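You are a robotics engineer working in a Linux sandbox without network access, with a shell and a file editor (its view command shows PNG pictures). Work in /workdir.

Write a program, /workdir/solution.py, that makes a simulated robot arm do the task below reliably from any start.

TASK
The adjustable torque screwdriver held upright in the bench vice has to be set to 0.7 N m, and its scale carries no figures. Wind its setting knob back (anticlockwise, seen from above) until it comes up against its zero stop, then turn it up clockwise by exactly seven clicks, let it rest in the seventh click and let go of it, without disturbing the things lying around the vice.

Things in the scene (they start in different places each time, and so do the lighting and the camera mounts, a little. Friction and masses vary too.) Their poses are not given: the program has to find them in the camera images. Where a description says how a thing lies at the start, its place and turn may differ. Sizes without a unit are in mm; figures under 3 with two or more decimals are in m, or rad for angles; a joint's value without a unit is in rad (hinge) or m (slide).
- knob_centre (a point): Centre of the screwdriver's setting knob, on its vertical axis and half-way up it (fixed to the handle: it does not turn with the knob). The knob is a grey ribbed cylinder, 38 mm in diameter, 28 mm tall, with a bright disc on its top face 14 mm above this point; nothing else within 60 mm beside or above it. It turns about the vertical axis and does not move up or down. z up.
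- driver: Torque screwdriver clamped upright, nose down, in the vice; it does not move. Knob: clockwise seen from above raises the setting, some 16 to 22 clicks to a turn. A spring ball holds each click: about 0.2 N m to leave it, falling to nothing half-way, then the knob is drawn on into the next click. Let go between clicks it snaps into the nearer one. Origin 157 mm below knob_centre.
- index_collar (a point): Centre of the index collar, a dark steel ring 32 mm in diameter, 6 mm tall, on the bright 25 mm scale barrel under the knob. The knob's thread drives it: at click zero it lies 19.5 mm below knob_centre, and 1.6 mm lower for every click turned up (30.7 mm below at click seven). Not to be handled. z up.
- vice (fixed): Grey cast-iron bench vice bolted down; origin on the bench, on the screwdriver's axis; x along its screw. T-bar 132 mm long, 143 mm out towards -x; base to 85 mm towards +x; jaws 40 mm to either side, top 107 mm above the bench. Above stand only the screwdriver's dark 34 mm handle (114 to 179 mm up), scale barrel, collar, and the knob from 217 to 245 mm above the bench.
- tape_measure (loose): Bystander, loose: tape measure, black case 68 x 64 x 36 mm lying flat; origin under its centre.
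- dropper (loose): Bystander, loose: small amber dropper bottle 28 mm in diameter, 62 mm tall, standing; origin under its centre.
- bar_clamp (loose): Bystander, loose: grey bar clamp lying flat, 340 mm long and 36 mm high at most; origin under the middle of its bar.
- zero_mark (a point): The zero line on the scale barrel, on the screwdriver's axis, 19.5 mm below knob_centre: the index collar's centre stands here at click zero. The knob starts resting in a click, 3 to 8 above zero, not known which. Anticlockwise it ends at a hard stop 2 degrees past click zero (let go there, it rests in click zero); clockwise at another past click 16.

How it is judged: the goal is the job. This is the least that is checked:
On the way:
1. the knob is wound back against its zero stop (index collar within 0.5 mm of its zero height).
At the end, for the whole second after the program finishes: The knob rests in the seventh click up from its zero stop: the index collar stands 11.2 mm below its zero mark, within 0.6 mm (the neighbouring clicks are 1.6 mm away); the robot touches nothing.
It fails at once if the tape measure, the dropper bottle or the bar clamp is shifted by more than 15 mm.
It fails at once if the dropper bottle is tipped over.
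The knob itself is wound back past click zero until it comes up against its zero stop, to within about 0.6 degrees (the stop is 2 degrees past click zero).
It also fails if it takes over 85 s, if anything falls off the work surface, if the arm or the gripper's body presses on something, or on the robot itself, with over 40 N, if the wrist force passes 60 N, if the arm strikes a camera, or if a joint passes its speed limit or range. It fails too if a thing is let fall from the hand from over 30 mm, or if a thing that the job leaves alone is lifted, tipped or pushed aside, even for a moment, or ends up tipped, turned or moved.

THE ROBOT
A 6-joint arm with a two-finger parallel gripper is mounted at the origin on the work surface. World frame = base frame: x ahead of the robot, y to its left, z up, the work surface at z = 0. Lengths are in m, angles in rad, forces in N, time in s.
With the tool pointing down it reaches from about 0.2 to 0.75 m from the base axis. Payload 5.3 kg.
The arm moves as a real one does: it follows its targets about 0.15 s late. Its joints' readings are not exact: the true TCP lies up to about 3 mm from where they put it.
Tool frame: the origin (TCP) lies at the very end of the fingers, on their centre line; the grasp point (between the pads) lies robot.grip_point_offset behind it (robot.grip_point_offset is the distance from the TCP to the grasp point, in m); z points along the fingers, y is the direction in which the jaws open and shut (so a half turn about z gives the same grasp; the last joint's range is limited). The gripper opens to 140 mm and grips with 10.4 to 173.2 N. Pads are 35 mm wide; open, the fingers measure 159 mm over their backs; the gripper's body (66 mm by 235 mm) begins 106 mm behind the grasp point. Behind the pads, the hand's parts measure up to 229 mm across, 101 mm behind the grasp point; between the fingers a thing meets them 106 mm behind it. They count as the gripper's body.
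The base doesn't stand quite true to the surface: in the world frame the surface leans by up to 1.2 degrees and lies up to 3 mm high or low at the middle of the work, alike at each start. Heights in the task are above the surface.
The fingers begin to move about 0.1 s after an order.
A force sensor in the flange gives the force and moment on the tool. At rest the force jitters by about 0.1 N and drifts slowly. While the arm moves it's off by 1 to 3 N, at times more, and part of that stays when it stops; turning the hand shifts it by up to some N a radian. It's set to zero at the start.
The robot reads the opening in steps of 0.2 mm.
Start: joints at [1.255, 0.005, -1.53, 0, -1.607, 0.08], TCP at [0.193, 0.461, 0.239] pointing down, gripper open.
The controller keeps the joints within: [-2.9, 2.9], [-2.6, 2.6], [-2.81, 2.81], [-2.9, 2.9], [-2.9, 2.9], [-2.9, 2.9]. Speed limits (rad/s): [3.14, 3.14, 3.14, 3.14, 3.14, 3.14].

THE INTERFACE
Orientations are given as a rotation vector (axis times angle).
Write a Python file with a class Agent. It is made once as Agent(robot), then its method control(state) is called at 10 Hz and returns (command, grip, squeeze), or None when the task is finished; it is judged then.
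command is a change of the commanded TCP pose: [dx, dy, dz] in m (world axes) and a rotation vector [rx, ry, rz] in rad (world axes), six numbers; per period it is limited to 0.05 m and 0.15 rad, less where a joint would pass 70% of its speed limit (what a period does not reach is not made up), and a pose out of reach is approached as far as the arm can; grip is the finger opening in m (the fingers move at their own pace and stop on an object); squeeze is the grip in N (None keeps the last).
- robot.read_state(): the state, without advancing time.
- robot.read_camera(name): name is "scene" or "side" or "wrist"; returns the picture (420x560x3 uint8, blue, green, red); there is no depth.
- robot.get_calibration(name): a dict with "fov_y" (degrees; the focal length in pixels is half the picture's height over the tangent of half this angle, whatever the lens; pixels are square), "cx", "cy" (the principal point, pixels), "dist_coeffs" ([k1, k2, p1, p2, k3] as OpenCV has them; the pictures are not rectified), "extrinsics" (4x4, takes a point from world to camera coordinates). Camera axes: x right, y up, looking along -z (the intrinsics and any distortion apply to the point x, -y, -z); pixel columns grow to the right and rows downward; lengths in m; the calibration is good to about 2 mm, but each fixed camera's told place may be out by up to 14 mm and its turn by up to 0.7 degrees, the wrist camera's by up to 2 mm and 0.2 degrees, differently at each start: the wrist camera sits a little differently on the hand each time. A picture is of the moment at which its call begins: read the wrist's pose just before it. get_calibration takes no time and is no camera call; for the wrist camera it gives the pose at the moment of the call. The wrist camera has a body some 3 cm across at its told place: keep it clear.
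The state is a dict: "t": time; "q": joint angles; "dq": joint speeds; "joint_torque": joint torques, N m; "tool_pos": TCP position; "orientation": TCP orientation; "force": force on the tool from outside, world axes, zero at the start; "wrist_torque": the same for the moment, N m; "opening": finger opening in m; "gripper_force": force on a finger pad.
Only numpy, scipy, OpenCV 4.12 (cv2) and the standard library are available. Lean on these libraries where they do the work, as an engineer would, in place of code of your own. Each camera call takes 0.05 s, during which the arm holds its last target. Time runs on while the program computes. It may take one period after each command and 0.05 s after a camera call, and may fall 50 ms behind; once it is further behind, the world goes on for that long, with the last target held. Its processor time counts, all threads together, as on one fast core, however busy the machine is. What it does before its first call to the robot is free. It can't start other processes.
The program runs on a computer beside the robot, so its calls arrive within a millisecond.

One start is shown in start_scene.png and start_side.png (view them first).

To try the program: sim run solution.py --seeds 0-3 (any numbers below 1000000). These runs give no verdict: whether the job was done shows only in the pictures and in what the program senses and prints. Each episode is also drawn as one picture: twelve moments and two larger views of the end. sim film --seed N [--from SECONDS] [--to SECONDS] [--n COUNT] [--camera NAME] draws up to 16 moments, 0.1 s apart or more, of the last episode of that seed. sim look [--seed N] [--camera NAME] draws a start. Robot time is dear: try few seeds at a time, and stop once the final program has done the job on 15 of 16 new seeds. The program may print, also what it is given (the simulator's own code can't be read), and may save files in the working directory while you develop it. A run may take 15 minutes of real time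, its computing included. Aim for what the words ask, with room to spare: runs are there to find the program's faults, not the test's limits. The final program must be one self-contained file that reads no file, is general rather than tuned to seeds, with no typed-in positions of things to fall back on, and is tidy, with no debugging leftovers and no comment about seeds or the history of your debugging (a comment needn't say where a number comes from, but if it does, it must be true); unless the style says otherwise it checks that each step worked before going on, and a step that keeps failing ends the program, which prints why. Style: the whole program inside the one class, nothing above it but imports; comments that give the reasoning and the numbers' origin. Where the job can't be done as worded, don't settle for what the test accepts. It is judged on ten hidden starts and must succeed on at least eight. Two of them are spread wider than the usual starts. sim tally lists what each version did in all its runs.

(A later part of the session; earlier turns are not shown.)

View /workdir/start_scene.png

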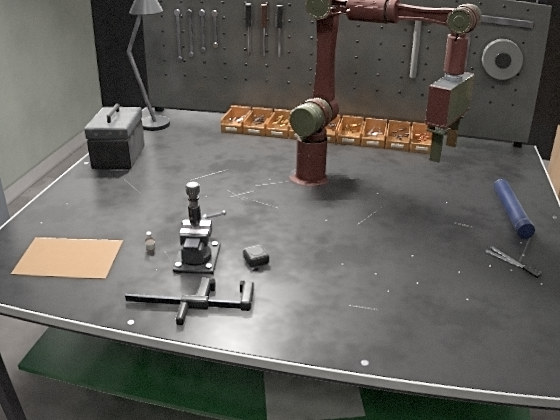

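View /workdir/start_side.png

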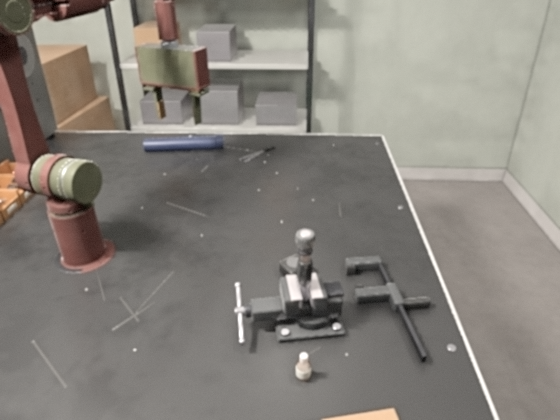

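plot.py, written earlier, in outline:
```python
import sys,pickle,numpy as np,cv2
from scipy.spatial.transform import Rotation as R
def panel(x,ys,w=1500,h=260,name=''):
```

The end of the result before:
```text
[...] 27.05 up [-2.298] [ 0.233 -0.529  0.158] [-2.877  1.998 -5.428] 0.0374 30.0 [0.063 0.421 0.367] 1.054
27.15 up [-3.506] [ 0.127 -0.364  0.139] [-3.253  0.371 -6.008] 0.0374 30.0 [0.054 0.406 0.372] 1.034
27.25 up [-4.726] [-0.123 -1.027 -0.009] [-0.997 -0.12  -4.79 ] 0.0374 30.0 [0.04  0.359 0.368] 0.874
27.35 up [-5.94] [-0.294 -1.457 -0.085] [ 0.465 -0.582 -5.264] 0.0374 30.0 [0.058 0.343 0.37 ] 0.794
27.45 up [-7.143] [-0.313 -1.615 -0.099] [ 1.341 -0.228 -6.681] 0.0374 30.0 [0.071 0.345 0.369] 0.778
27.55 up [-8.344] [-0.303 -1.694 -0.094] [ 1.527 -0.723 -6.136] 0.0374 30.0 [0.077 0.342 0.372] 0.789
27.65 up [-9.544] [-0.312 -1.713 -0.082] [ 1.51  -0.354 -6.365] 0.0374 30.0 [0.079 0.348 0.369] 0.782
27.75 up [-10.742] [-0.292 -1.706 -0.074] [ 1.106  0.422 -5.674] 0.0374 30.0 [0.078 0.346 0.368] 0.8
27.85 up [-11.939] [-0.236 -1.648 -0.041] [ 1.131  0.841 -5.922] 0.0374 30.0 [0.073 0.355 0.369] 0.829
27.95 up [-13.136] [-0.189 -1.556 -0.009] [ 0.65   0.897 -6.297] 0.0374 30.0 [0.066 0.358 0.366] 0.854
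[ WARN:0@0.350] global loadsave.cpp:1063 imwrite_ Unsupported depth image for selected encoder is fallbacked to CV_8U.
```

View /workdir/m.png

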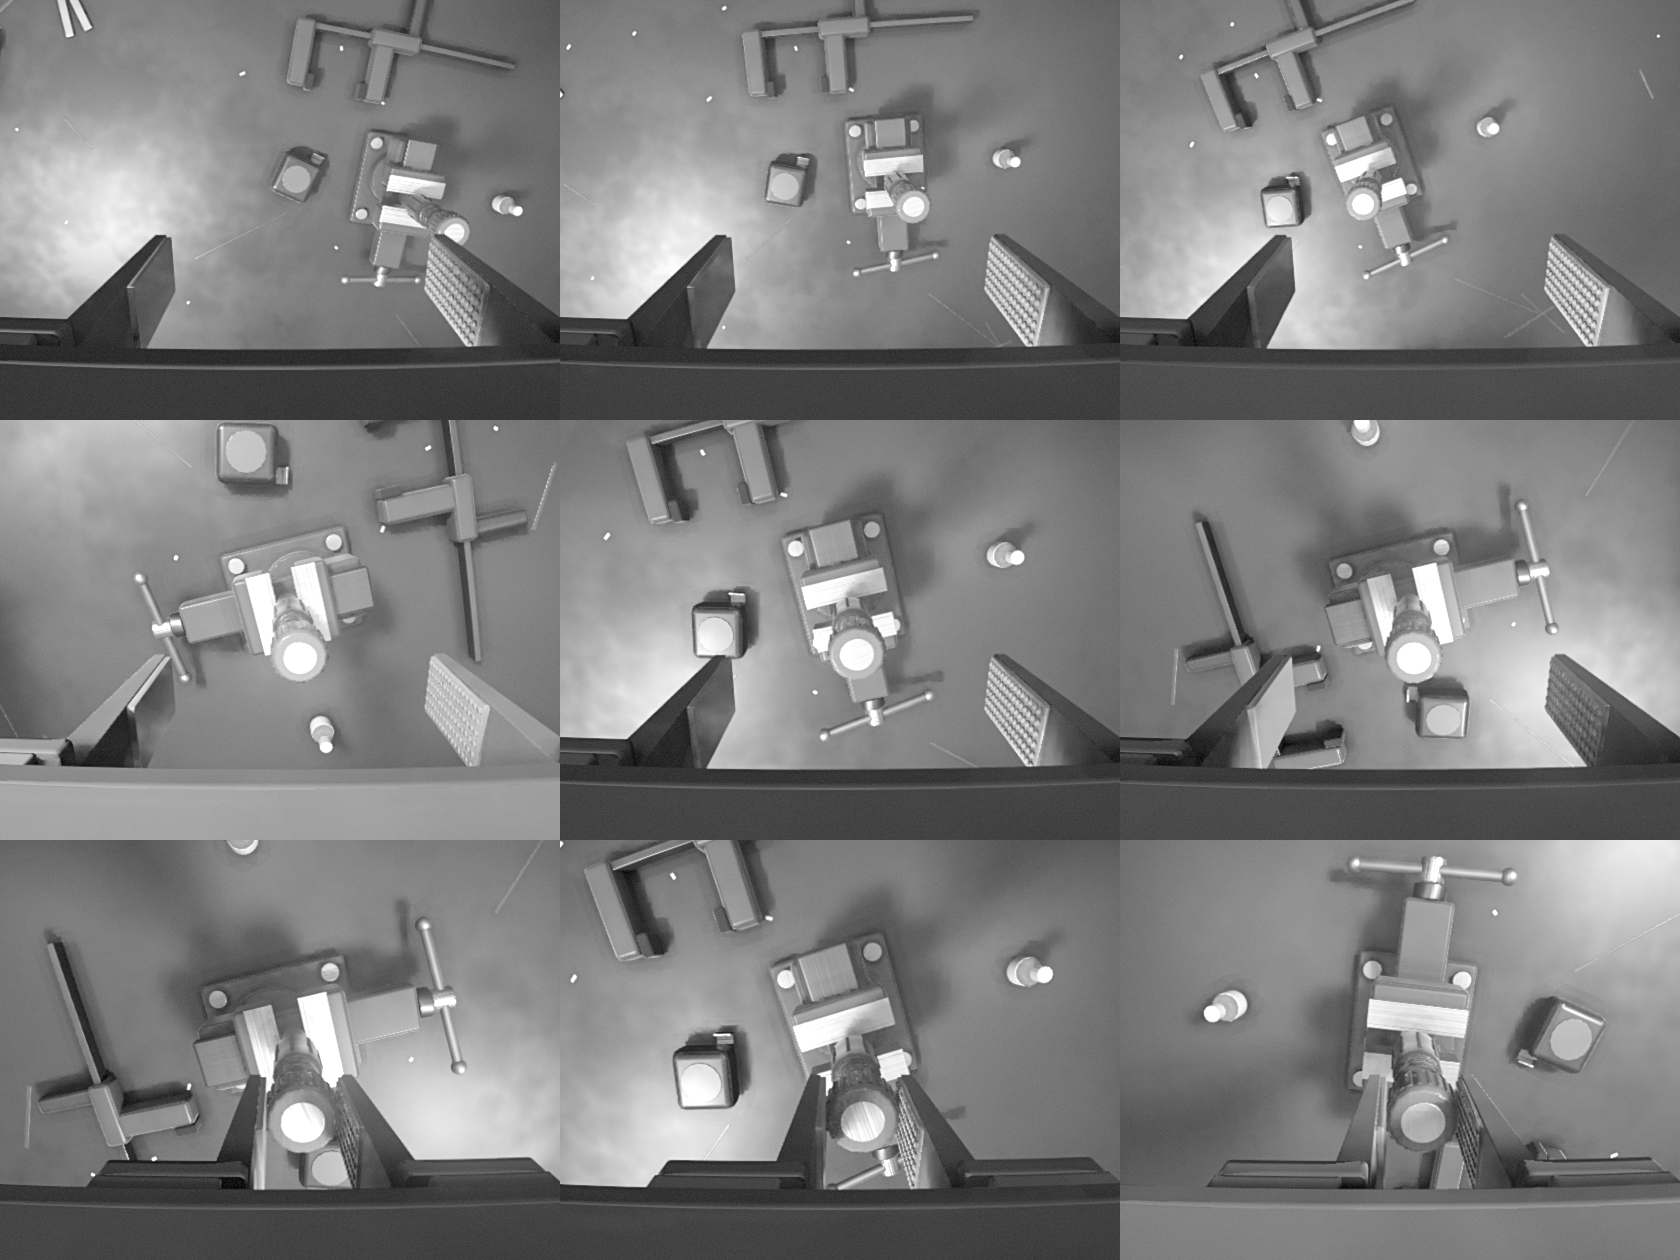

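```bash
cd /workdir; cat > solution.py <<'E'
import cv2
import numpy as np
from scipy.ndimage import map_coordinates
from scipy.optimize import least_squares
from scipy.spatial.transform import Rotation


class Agent:
    """Sets the torque screwdriver to its seventh click.

    The wrist camera finds the bright disc on the knob. The hand grips the knob from above,
    coaxially, and does all the turning in that one grasp, by feel: the zero stop shows as a
    steep rise of the moment about the vertical, each click as one tooth of a sawtooth in it.
    The hand always points down, so its pose is a position and a yaw (anticlockwise from above).
    """

    PERIOD = 0.1                # s, the control period
    CLICKS = 7
    TOP = 0.245                 # m, the knob's top above the bench (task)
    KNOB_DIAMETER = 0.038       # m (task)
    KNOB_HEIGHT = 0.028         # m (task)
    DISC_RADIUS = 0.0115        # m, measured in wrist pictures

    # From here the camera covers some 0.5 m of bench at the knob's height,
    # and the fingers pass 0.2 m above the tallest thing to be avoided, the knob.
    SURVEY_HEIGHT = 0.45
    # Clearance of the fingertips over the knob for the close views and after letting go.
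    HOVER = 0.045
    # The knob may need 182 degrees back and may end 90 degrees clockwise of where it began.
    # Gripping at this yaw from the radial direction centres that span in the last joint's range.
    GRIP_YAW = -0.65
    # N. Firm enough to carry several times a click's 0.2 N m, yet the pads slip at the stop.
    SQUEEZE = 50.0
    # Turn per period: 16 or more readings to a click, and little overrun from the arm's lag.
    STEP = np.radians(1.0)
    # N m above the mean resistance that means the stop: twice what it takes to leave a click.
    STOP_MOMENT = 0.4
    # N m of fall that counts as a tooth: half the measured 0.26 from crest to trough.
    SNAP_MOMENT = 0.13
    # m from the force sensor to the pads, measured as side moment over side force.
    LEVER = 0.245

    class Failure(Exception):
        """A step did not work; the message says why."""

    def __init__(self, robot):
        self.robot = robot
        self.state = robot.read_state()
        # Commands are increments, so the commanded pose is kept here.
        self.pos = np.array(self.state["tool_pos"], float)
        self.yaw = self.heading()
        self.grip = 0.14
        self.rest_force = self.rest_moment = None
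        self.steps = self.job()

    def control(self, state):
        self.state = state
        return next(self.steps, None)

    # ---------------------------------------------------------------- the job

    def job(self):
        """The whole task, as a generator that yields one command per period."""
        try:
            top = yield from self.search()
            top = yield from self.pinpoint(top)
            yield from self.grasp(top)
            yield from self.set_knob()
        except self.Failure as why:
            print("Stopped:", why)
        yield from self.let_go()

    def set_knob(self):
        """Zero the knob and turn it up. A doubtful count is done over once, from the stop."""
        for _ in range(2):
            stop = yield from self.wind_back()
            pitch = yield from self.turn_up(stop)
            if pitch is not None:
                print(f"Set {self.CLICKS} clicks up from the stop, {np.degrees(pitch):.1f} degrees each.")
                return
            # Going round again takes up to 36 s of the 85 s, letting go another 3 s.
            if self.state["t"] > 45:
                break
        raise self.Failure("the clicks could not be counted with certainty")

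    # ---------------------------------------------------------------- moving

    def heading(self):
        """The measured yaw, unwrapped: base and last joint together can pass half a turn."""
        x_axis = Rotation.from_rotvec(self.state["orientation"]).apply([1, 0, 0])
        rough = self.state["q"][0] - self.state["q"][5]
        return rough + (np.arctan2(x_axis[1], x_axis[0]) - rough + np.pi) % (2 * np.pi) - np.pi

    def command(self, shift=(0.0, 0.0, 0.0), turn=0.0):
        self.pos = self.pos + shift
        self.yaw += turn
        return np.r_[shift, 0.0, 0.0, turn], self.grip, self.SQUEEZE

    def wait(self, seconds):
        for _ in range(round(seconds / self.PERIOD)):
            yield self.command()

    def move(self, pos, yaw, speed=0.35, settle=0.4):
        """Straight move with a sine speed profile; its peaks stay under the command limits."""
        shift, turn = pos - self.pos, yaw - self.yaw
        seconds = np.pi / 2 * max(np.linalg.norm(shift) / speed, abs(turn) / 1.4, 0.15)
        phase = np.linspace(0, np.pi, int(np.ceil(seconds / self.PERIOD)) + 1)
        for part in np.diff(-np.cos(phase) / 2):
            yield self.command(shift * part, turn * part)
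        yield from self.wait(settle)

    # ---------------------------------------------------------------- seeing

    def look(self):
        """A grey wrist picture with its camera model in OpenCV's conventions."""
        cal = self.robot.get_calibration("wrist")
        image = self.robot.read_camera("wrist")
        focal = image.shape[0] / 2 / np.tan(np.radians(cal["fov_y"]) / 2)
        return {"grey": cv2.cvtColor(image, cv2.COLOR_BGR2GRAY).astype(np.float32),
                "matrix": np.array([[focal, 0, cal["cx"]], [0, focal, cal["cy"]], [0, 0, 1]]),
                "dist": np.array(cal["dist_coeffs"], float),
                "pose": np.diag([1.0, -1.0, -1.0, 1.0]) @ cal["extrinsics"],
                "eye": np.linalg.inv(cal["extrinsics"])[:3, 3]}

    @staticmethod
    def plan_view(view, centre, half, pixel):
        """The picture laid onto the level plane through centre, and the place of its first pixel.

        Columns run along x and rows along y. The disc is then a circle of known size.
        """
        n = round(half / pixel)
        corner = centre - [n * pixel, n * pixel, 0]
        pose = view["pose"]
        to_ray = np.c_[pose[:3, :2] * pixel, pose[:3, :3] @ corner + pose[:3, 3]]
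        u, v = cv2.initUndistortRectifyMap(view["matrix"], view["dist"], np.linalg.inv(to_ray),
                                           np.eye(3), (2 * n + 1, 2 * n + 1), cv2.CV_32FC1)
        return cv2.remap(view["grey"], u, v, cv2.INTER_LINEAR), corner

    def find_discs(self, view, centre, half):
        """Places on centre's level, best first, that look like the bright disc in its grey ring."""
        pixel, n = 0.001, 16    # the template stays inside the knob's top face
        plan, corner = self.plan_view(view, centre, half, pixel)
        radius = np.hypot(*np.mgrid[-n:n + 1, -n:n + 1]).astype(np.float32)
        mask = (radius <= n).astype(np.float32)
        template = np.clip(self.DISC_RADIUS / pixel - radius + 0.5, 0, 1)
        template = (template - np.average(template, weights=mask)) * mask
        # Normalised correlation, so the lighting drops out. A noise floor of 5 grey levels
        # keeps blank areas from scoring.
        spread = cv2.filter2D(plan ** 2, -1, mask) - cv2.filter2D(plan, -1, mask) ** 2 / mask.sum()
        score = cv2.filter2D(plan, -1, template / np.linalg.norm(template))
        score /= np.sqrt(spread + 5 ** 2 * mask.sum())
        discs = []
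        for _ in range(5):
            _, best, _, (col, row) = cv2.minMaxLoc(score)
            if best < 0.6:
                break
            cv2.circle(score, (col, row), n, 0, -1)
            disc = self.fit_disc(view, corner + [col * pixel, row * pixel, 0])
            if disc is not None:
                discs.append(disc)
        return discs

    def fit_disc(self, view, guess):
        """Centre of the bright-to-dark edge around guess; None unless it is round and of the right size."""
        pixel = 0.00025
        plan, corner = self.plan_view(view, guess, 0.02, pixel)
        plan = cv2.GaussianBlur(plan, (0, 0), 2)
        angle = np.linspace(0, 2 * np.pi, 72, endpoint=False)
        radii = self.DISC_RADIUS + np.linspace(-0.0035, 0.0035, 71)
        spokes = guess[:2] + np.c_[np.cos(angle), np.sin(angle)][:, None] * radii[:, None]
        index = (spokes - corner[:2]) / pixel
        profile = map_coordinates(plan, [index[..., 1], index[..., 0]], order=1)
        edge = spokes[np.arange(len(angle)), np.gradient(profile, axis=1).argmin(axis=1)]
        fit = least_squares(lambda c: np.linalg.norm(edge - c[:2], axis=1) - c[2],
                            np.r_[guess[:2], self.DISC_RADIUS], loss="soft_l1", f_scale=0.0002)
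        is_round = np.mean(np.abs(fit.fun) < 0.0007) >= 0.75
        if not is_round or abs(fit.x[2] / self.DISC_RADIUS - 1) > 0.15:
            return None
        return np.r_[fit.x[:2], guess[2]]

    def triangulate(self, first, second):
        """Where two sightings (eye, disc) meet, if they do so at the knob's height; else None.

        The tape's label, the bottle's cap and the vice's bolts are bright discs too, but lie
        far lower. The 15 mm allow for the bench's offset and lean and for the arm's errors.
        """
        (eye_a, disc_a), (eye_b, disc_b) = first, second
        if np.linalg.norm(eye_a - eye_b) < 0.08:    # too little parallax to tell
            return None
        along = np.linalg.lstsq(np.c_[disc_a - eye_a, eye_b - disc_b], eye_b - eye_a, rcond=None)[0]
        a, b = eye_a + along[0] * (disc_a - eye_a), eye_b + along[1] * (disc_b - eye_b)
        if np.linalg.norm(a - b) > 0.004 or abs(a[2] - self.TOP) > 0.015:
            return None
        return (a + b) / 2

    def search(self):
        """Sweep the arm's reach in two arcs of overlapping views; return the knob's top."""
        yield from self.move(np.r_[self.pos[:2], self.SURVEY_HEIGHT], self.yaw, settle=0)
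        sightings = []
        for reach, bearings in ((0.48, np.linspace(0.6, -0.9, 7)), (0.6, np.linspace(-0.9, 0.9, 9))):
            for bearing in bearings:
                station = np.array([reach * np.cos(bearing), reach * np.sin(bearing), self.SURVEY_HEIGHT])
                yield from self.move(station, bearing)
                view = self.look()
                for disc in self.find_discs(view, np.r_[station[:2], self.TOP], 0.28):
                    for earlier in reversed(sightings):
                        top = self.triangulate(earlier, (view["eye"], disc))
                        if top is not None:
                            return top
                    sightings.append((view["eye"], disc))
        raise self.Failure("the knob was not found")

    def pinpoint(self, top):
        """Find the knob's axis from two close views half a turn apart.

        In their mean the errors of the camera's mount and of the knob's height cancel, and those
        of the arm's joints are nearly the same as in the grasp. Glare may spoil a view, so other
        directions are tried if need be.
        """
        bearing = np.arctan2(top[1], top[0])
        for offset in (0.0, 0.7, -0.7):
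            found = []
            for side in (np.pi / 2, -np.pi / 2):
                yield from self.move(top + [0, 0, self.HOVER], bearing + offset + side, settle=0.5)
                found += self.find_discs(self.look(), top, 0.035)[:1]
            if len(found) == 2 and np.linalg.norm(found[0] - found[1]) < 0.015:
                return np.mean(found, axis=0)
        raise self.Failure("the knob's disc could not be made out from close by")

    # ---------------------------------------------------------------- gripping

    def tare(self):
        """Take the sensor's readings at rest as its zero: moving and turning shift them."""
        readings = []
        for _ in range(3):
            yield self.command()
            readings.append(np.r_[self.state["force"], self.state["wrist_torque"]])
        self.rest_force, self.rest_moment = np.split(np.mean(readings, axis=0), 2)

    def grasp(self, top):
        self.grip = self.KNOB_DIAMETER + 0.032
        yaw = np.arctan2(top[1], top[0]) + self.GRIP_YAW
        yield from self.move(top + [0, 0, 0.015], yaw)
        yield from self.tare()
        # The fingertips stop 5 mm short of the knob's lower edge, well clear of the collar.
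        for command in self.move(top - [0, 0, self.KNOB_HEIGHT - 0.005], yaw, speed=0.06):
            if self.state["force"][2] - self.rest_force[2] > 12:
                raise self.Failure("the fingers met something on the way down to the knob")
            yield command
        yield from self.tare()
        self.grip = 0.0
        yield from self.wait(0.5)
        for _ in range(6):
            yield self.turn(0.0)
        if abs(self.state["opening"] - self.KNOB_DIAMETER) > 0.003:
            raise self.Failure("the fingers did not close on the knob")

    def let_go(self):
        """Open the fingers and, once they are free, draw them straight up off the knob."""
        self.grip = self.KNOB_DIAMETER + 0.04
        yield from self.wait(0.8)
        if self.state["opening"] < self.KNOB_DIAMETER + 0.02:
            print("Stopped: the fingers did not open")
            return
        clear = max(self.pos[2], self.TOP + self.HOVER)
        yield from self.move(np.r_[self.pos[:2], clear], self.yaw, speed=0.15)

    # ---------------------------------------------------------------- turning

    def turn(self, angle):
        """One period's command with the knob in hand: turn by angle and give way to any load.

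        The knob's axis is fixed and never quite the hand's. The side load is read from the
        moments, which drift far less than the forces. The arm has a stiffness of about 25 N/mm,
        so the gain sheds a seventh of the load per period, slow enough for the arm's lag.
        """
        moment = self.state["wrist_torque"] - self.rest_moment
        load = np.array([-moment[1] / self.LEVER, moment[0] / self.LEVER,
                         self.state["force"][2] - self.rest_force[2]])
        if np.linalg.norm(load) > 40:
            raise self.Failure("the load on the knob grew too large")
        if abs(self.state["q"][5]) > 2.8:
            raise self.Failure("the last joint came to the end of its range")
        return self.command(np.clip(6e-6 * load, -1e-4, 1e-4), angle)

    def twist(self):
        """The knob's moment on the hand; positive resists a clockwise turn."""
        return self.state["wrist_torque"][2] - self.rest_moment[2]

    def wind_back(self):
        """Turn anticlockwise until the knob is against its stop; return the hand's yaw there."""
        start, history = self.yaw, [0.0] * 22
        # Eight of the widest clicks are 180 degrees; the rest allows for slip.
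        while self.yaw - start < np.radians(200):
            yield self.turn(self.STEP)
            # The median over about one click follows the sensor's drift and the knob's friction.
            limit = np.median(history[-22:]) + self.STOP_MOMENT
            history.append(-self.twist())
            if history[-1] > limit:
                # The lagging arm turns on for two more degrees: a real stop resists again.
                again = False
                for _ in range(6):
                    yield self.turn(0.0)
                    again |= -self.twist() > limit
                if again:
                    return self.heading()
        raise self.Failure("no zero stop was felt")

    def turn_up(self, stop):
        """Turn clockwise into the wanted click; return the click pitch, or None if in doubt.

        The resistance climbs as the knob leaves a click and collapses half-way to the next.
        The n-th such snap therefore lies half a pitch before the n-th click.
        """
        snaps, climbing, extreme = [], True, self.twist()
        while len(snaps) < self.CLICKS:
            yield self.turn(-self.STEP)
            travel, twist = stop - self.heading(), self.twist()
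            # Even at 16 clicks to a turn a snap is due every 22.5 degrees.
            if travel - (snaps[-1] if snaps else 0.0) > np.radians(30):
                return None
            extreme = max(extreme, twist) if climbing else min(extreme, twist)
            # The first degrees only unload the stop.
            if travel < np.radians(5):
                extreme = twist
            elif abs(twist - extreme) > self.SNAP_MOMENT:
                if climbing:
                    snaps.append(travel)
                climbing, extreme = not climbing, twist

        # A missed or an invented snap breaks the even spacing, or puts click zero away from
        # the stop, which lies 2 degrees past it.
        places = np.arange(self.CLICKS) + 0.5
        pitch, zero = np.polyfit(places, snaps, 1)
        scatter = np.abs(zero + pitch * places - snaps).max()
        if not 15 < 2 * np.pi / pitch < 23 or scatter > pitch / 5 or abs(zero - np.radians(2)) > pitch / 3:
            return None

        target = stop - zero - self.CLICKS * pitch
        for angle in np.diff(np.linspace(self.yaw, target, 9)):
            yield self.turn(angle)
        for _ in range(5):
            yield self.turn(0.0)
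        return pitch
E
cat > dev2.py <<'E'

import pickle
Base=Agent
class Agent(Base):
    def __init__(s,r):
        s.L=[];s.V=[];s.phase='go';super().__init__(r)
    def look(s):
        v=super().look(); s.V.append(v); return v
    def find_discs(s,*a):
        d=super().find_discs(*a); print(round(s.state['t'],1),np.round(d,4).tolist()); return d
    def control(s,st):
        c=super().control(st); s.L.append(dict(st,phase=s.phase,cp=s.pos.copy(),cr=Rotation.from_euler('xz',[np.pi,s.yaw]).as_rotvec()))
        if c is None: k=int(s.V[0]['grey'].sum())%100000; pickle.dump((s.L,s.V),open('d/r%d.pkl'%k,'wb')); print('log',k)
        return c
    def grasp(s,top):
        s.top=top; print('top',top); yield from super().grasp(top)
    def wind_back(s):
        s.phase='back'; y=s.heading(); r=yield from super().wind_back(); print('back',np.degrees(r-y)); return r
    def turn_up(s,stop):
        s.phase='up'; r=yield from super().turn_up(stop); print('up',np.degrees(stop-s.heading()),s.state['t']); s.phase='end'; return r
    def job(s):
        yield from super().job()
        s.phase='go'; s.grip=.14
        b=np.arctan2(s.top[1],s.top[0])
        yield from s.move(s.top+[0,0,.06],b+np.pi/2)
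        u=np.array([np.cos(s.yaw),np.sin(s.yaw),0]); ax=np.cross([0,0,1],u)
        for i in range(15): yield np.r_[u*.035/15,ax*.85/15],s.grip,None
        for i in range(8): yield np.r_[0,0,-.075/8,0,0,0],s.grip,None
        yield from s.wait(.6)
        s.look()['top']=s.top
E
cat solution.py dev2.py > t.py; sim run t.py --seeds 2-4
```

```text
seed 2: ran (55.75 s)
  peaks (forces smoothed over 0.04 s; joint_speed as a share of its limit): {'wrist_N': 14.33, 'joint_speed': 0.48}
  printed:
    2.7 []
    3.8 []
    4.8 [[0.4647, -0.1511, 0.245]]
    5.8 [[0.4647, -0.1489, 0.245]]
    8.0 [[0.4703, -0.1456, 0.2512]]
    12.2 [[0.4654, -0.1446, 0.2512]]
    top [ 0.4678759  -0.14507854  0.25123239]
    back 145.15910573708197
    up 144.1593298299262 46.7
    Set 7 clicks up from the stop, 20.0 degrees each.
    log 45164
seed 3: ran (51.05 s)
  peaks (forces smoothed over 0.04 s; joint_speed as a share of its limit): {'wrist_N': 19.4, 'joint_speed': 0.46}
  printed:
    2.7 []
    3.8 []
    4.8 [[0.5191, -0.1456, 0.245]]
    5.8 [[0.5189, -0.1439, 0.245]]
    8.1 [[0.5223, -0.1401, 0.2498]]
    12.2 [[0.5178, -0.1415, 0.2498]]
    top [ 0.52002068 -0.1408373   0.24979116]
    back 85.0579675491831
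    up 143.76482130350544 40.8
    Set 7 clicks up from the stop, 20.0 degrees each.
    log 83968
seed 4: ran (53.55 s)
  peaks (forces smoothed over 0.04 s; joint_speed as a share of its limit): {'wrist_N': 16.59, 'joint_speed': 0.52}
  printed:
    2.7 [[0.5004, 0.0237, 0.245]]
    3.8 [[0.4995, 0.0245, 0.245]]
    5.8 [[0.5008, 0.0297, 0.2485]]
    9.9 [[0.4968, 0.026, 0.2485]]
    top [0.49881964 0.02786591 0.24848404]
    back 145.16843009848222
    up 143.95989727453411 44.5
    Set 7 clicks up from the stop, 20.0 degrees each.
    log 49676
seed 2 drawn, picture: /workdir/pics/film_6_2.png
seed 3 drawn, picture: /workdir/pics/film_6_3.png
seed 4 drawn, picture: /workdir/pics/film_6_4.png
3 run
```

```bash
cd /workdir; python3 plot.py 45164; cat > collar.py <<'E'
import sys,pickle,numpy as np,cv2
out=[]
for k in sys.argv[1:]:
    L,V=pickle.load(open('d/r%s.pkl'%k,'rb')); v=V[-1]; top=v['top']; E=v['pose']
    u=v['eye']-top; u[2]=0; u/=np.linalg.norm(u); w=np.cross([0,0,1],u)
    s=np.arange(-150,150)*.0002; z=np.arange(-100,400)*.0002
    S,Z=np.meshgrid(s,z); P=top+u*.016+S[...,None]*w-Z[...,None]*np.array([0,0,1.])
    uv=cv2.projectPoints(P.reshape(-1,3),cv2.Rodrigues(E[:3,:3])[0],E[:3,3],v['matrix'],v['dist'])[0].reshape(500,300,2).astype('f4')
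    o=cv2.cvtColor(np.clip(cv2.remap(v['grey'],uv,None,cv2.INTER_CUBIC),0,255).astype('u1'),8)
    for zz,c in ((14+19.5,(255,0,0)),(14+30.7-3,(0,0,255)),(14+30.7+3,(0,0,255)),(28,(0,255,0))): cv2.line(o,(0,int(100+zz*5)),(60,int(100+zz*5)),c)
    out.append(np.vstack([o,cv2.cvtColor(v['grey'][:,130:430].astype('u1'),8)]))
cv2.imwrite('c.png',np.hstack(out))
E
python3 collar.py 45164 83968 49676
```

View /workdir/m.png

View /workdir/c.png

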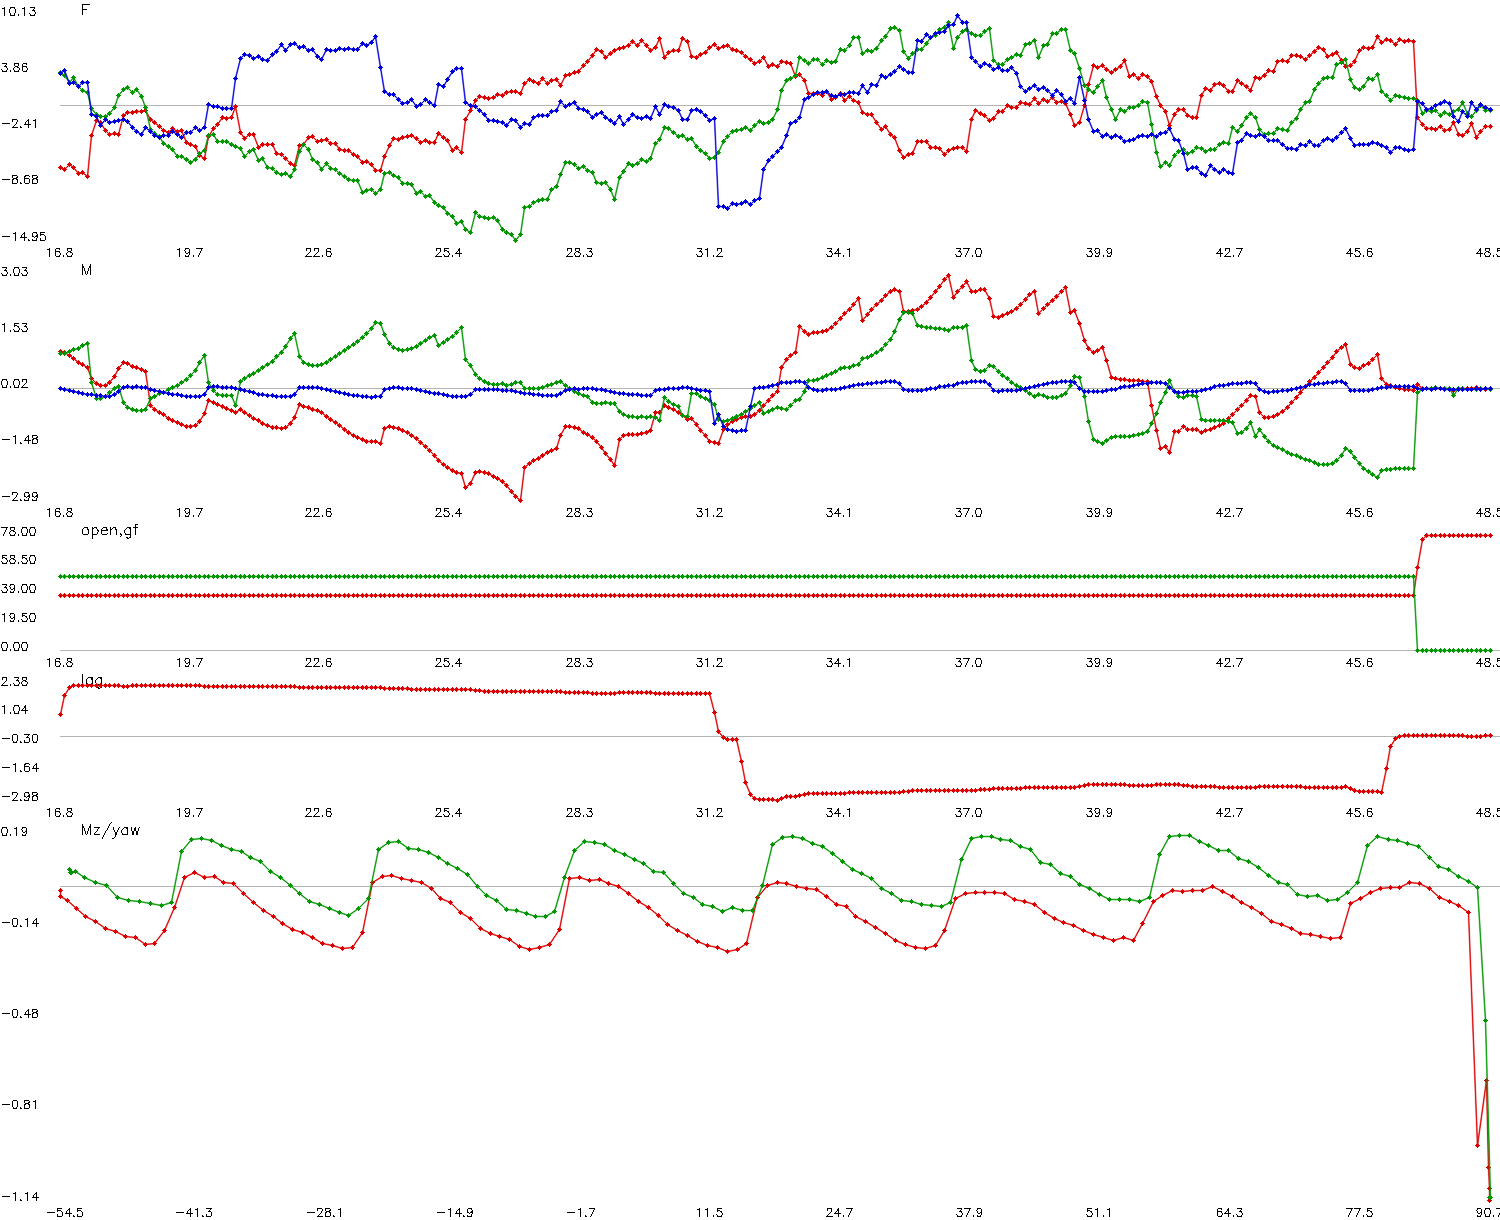

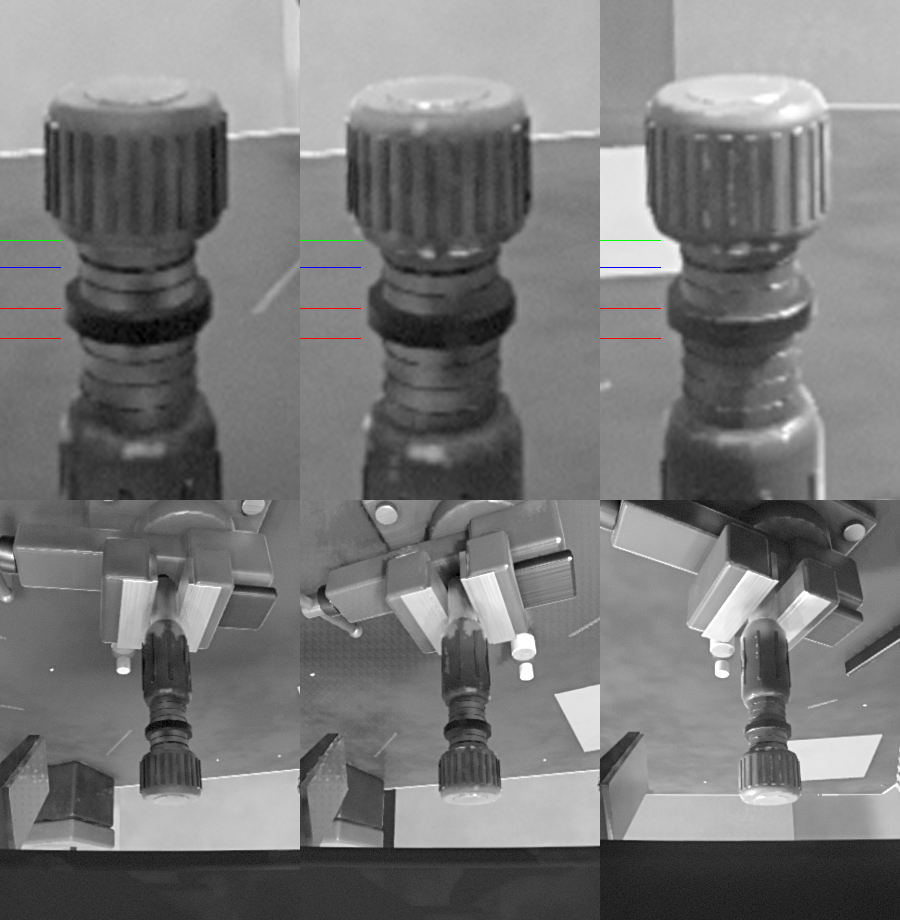

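```bash
cd /workdir; cat > an.py <<'E'
from plot import *
rows=[]
for k in sys.argv[1:]:
    L,V=pickle.load(open('d/r%s.pkl'%k,'rb')); L=[l for l in L if l['phase'] in('back','up')]
    g=lambda k:np.array([l[k] for l in L]); t=g('t'); M=g('wrist_torque'); ph=g('phase')
    rows+=[panel(t,list(((g('cp')-g('cp')[0])*1000).T),h=170,name='cp'),panel(t,[-M[:,1]/.245,M[:,0]/.245,g('force')[:,2]],h=170,name='load'),panel(t[ph=='up'][5:],[M[ph=='up',2][5:]],h=130)]
cv2.imwrite('m.png',np.vstack(rows))
E
python3 an.py 45164 83968 49676
```

View /workdir/m.png

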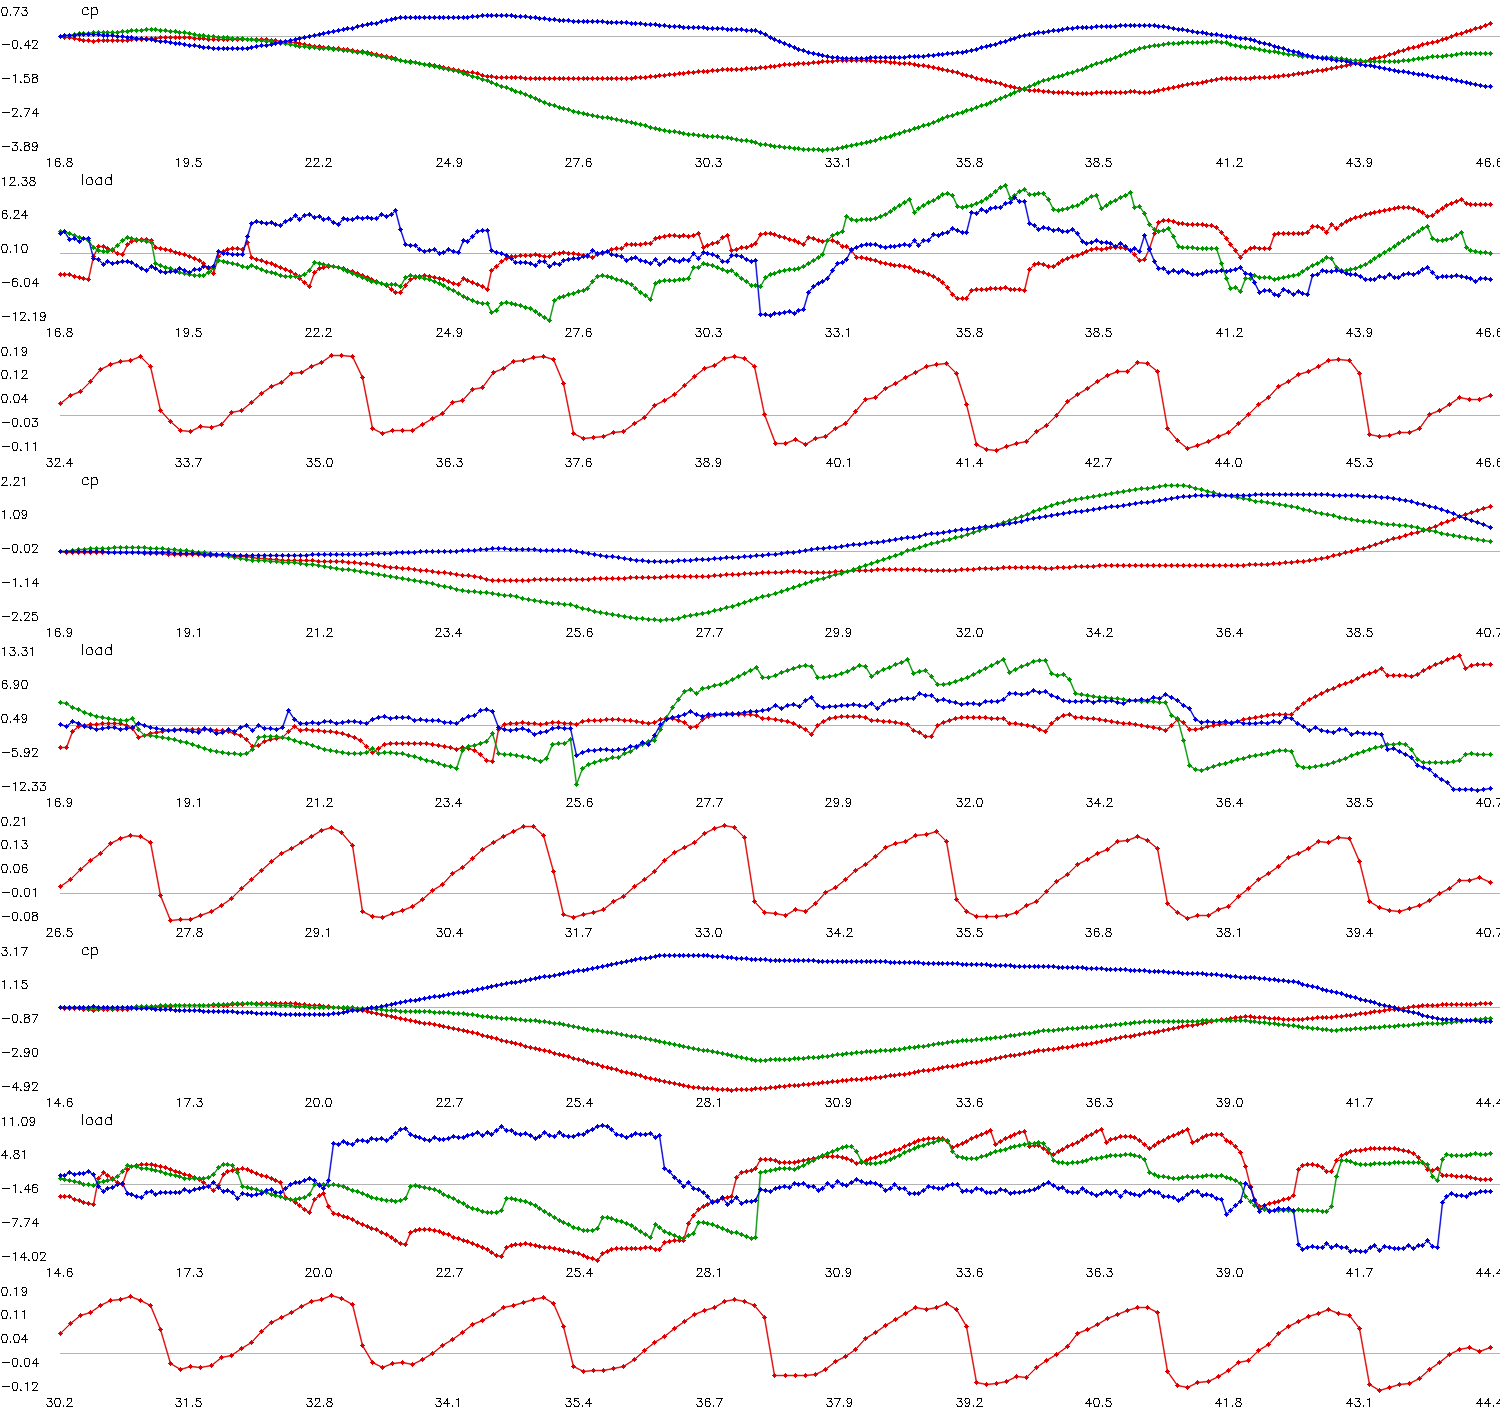

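```bash
cd /workdir; for g in 0 2e-5; do sed "s/np.clip(6e-6 \* load, -1e-4, 1e-4)/np.clip($g * load, -2e-4, 2e-4)/" solution.py > t.py; sed '/^    def job(s)/,$d' dev2.py >> t.py; sim run t.py --seeds 4 | grep -E "peaks|back|up|log|Stop"; cp d/r49676.pkl d/rg$g.pkl; done; python3 an.py g0 g2e-5
```

View /workdir/m.png

```text
  peaks (forces smoothed over 0.04 s; joint_speed as a share of its limit): {'wrist_N': 19.98, 'joint_speed': 0.52}
    back 144.86479292154883
    up 143.99520252394413 44.6
    Set 7 clicks up from the stop, 20.0 degrees each.
    log 49676
  peaks (forces smoothed over 0.04 s; joint_speed as a share of its limit): {'wrist_N': 22.29, 'joint_speed': 0.52}
    back 145.84447967573246
    up 143.65941443864244 44.6
    Set 7 clicks up from the stop, 19.9 degrees each.
    log 49676
```

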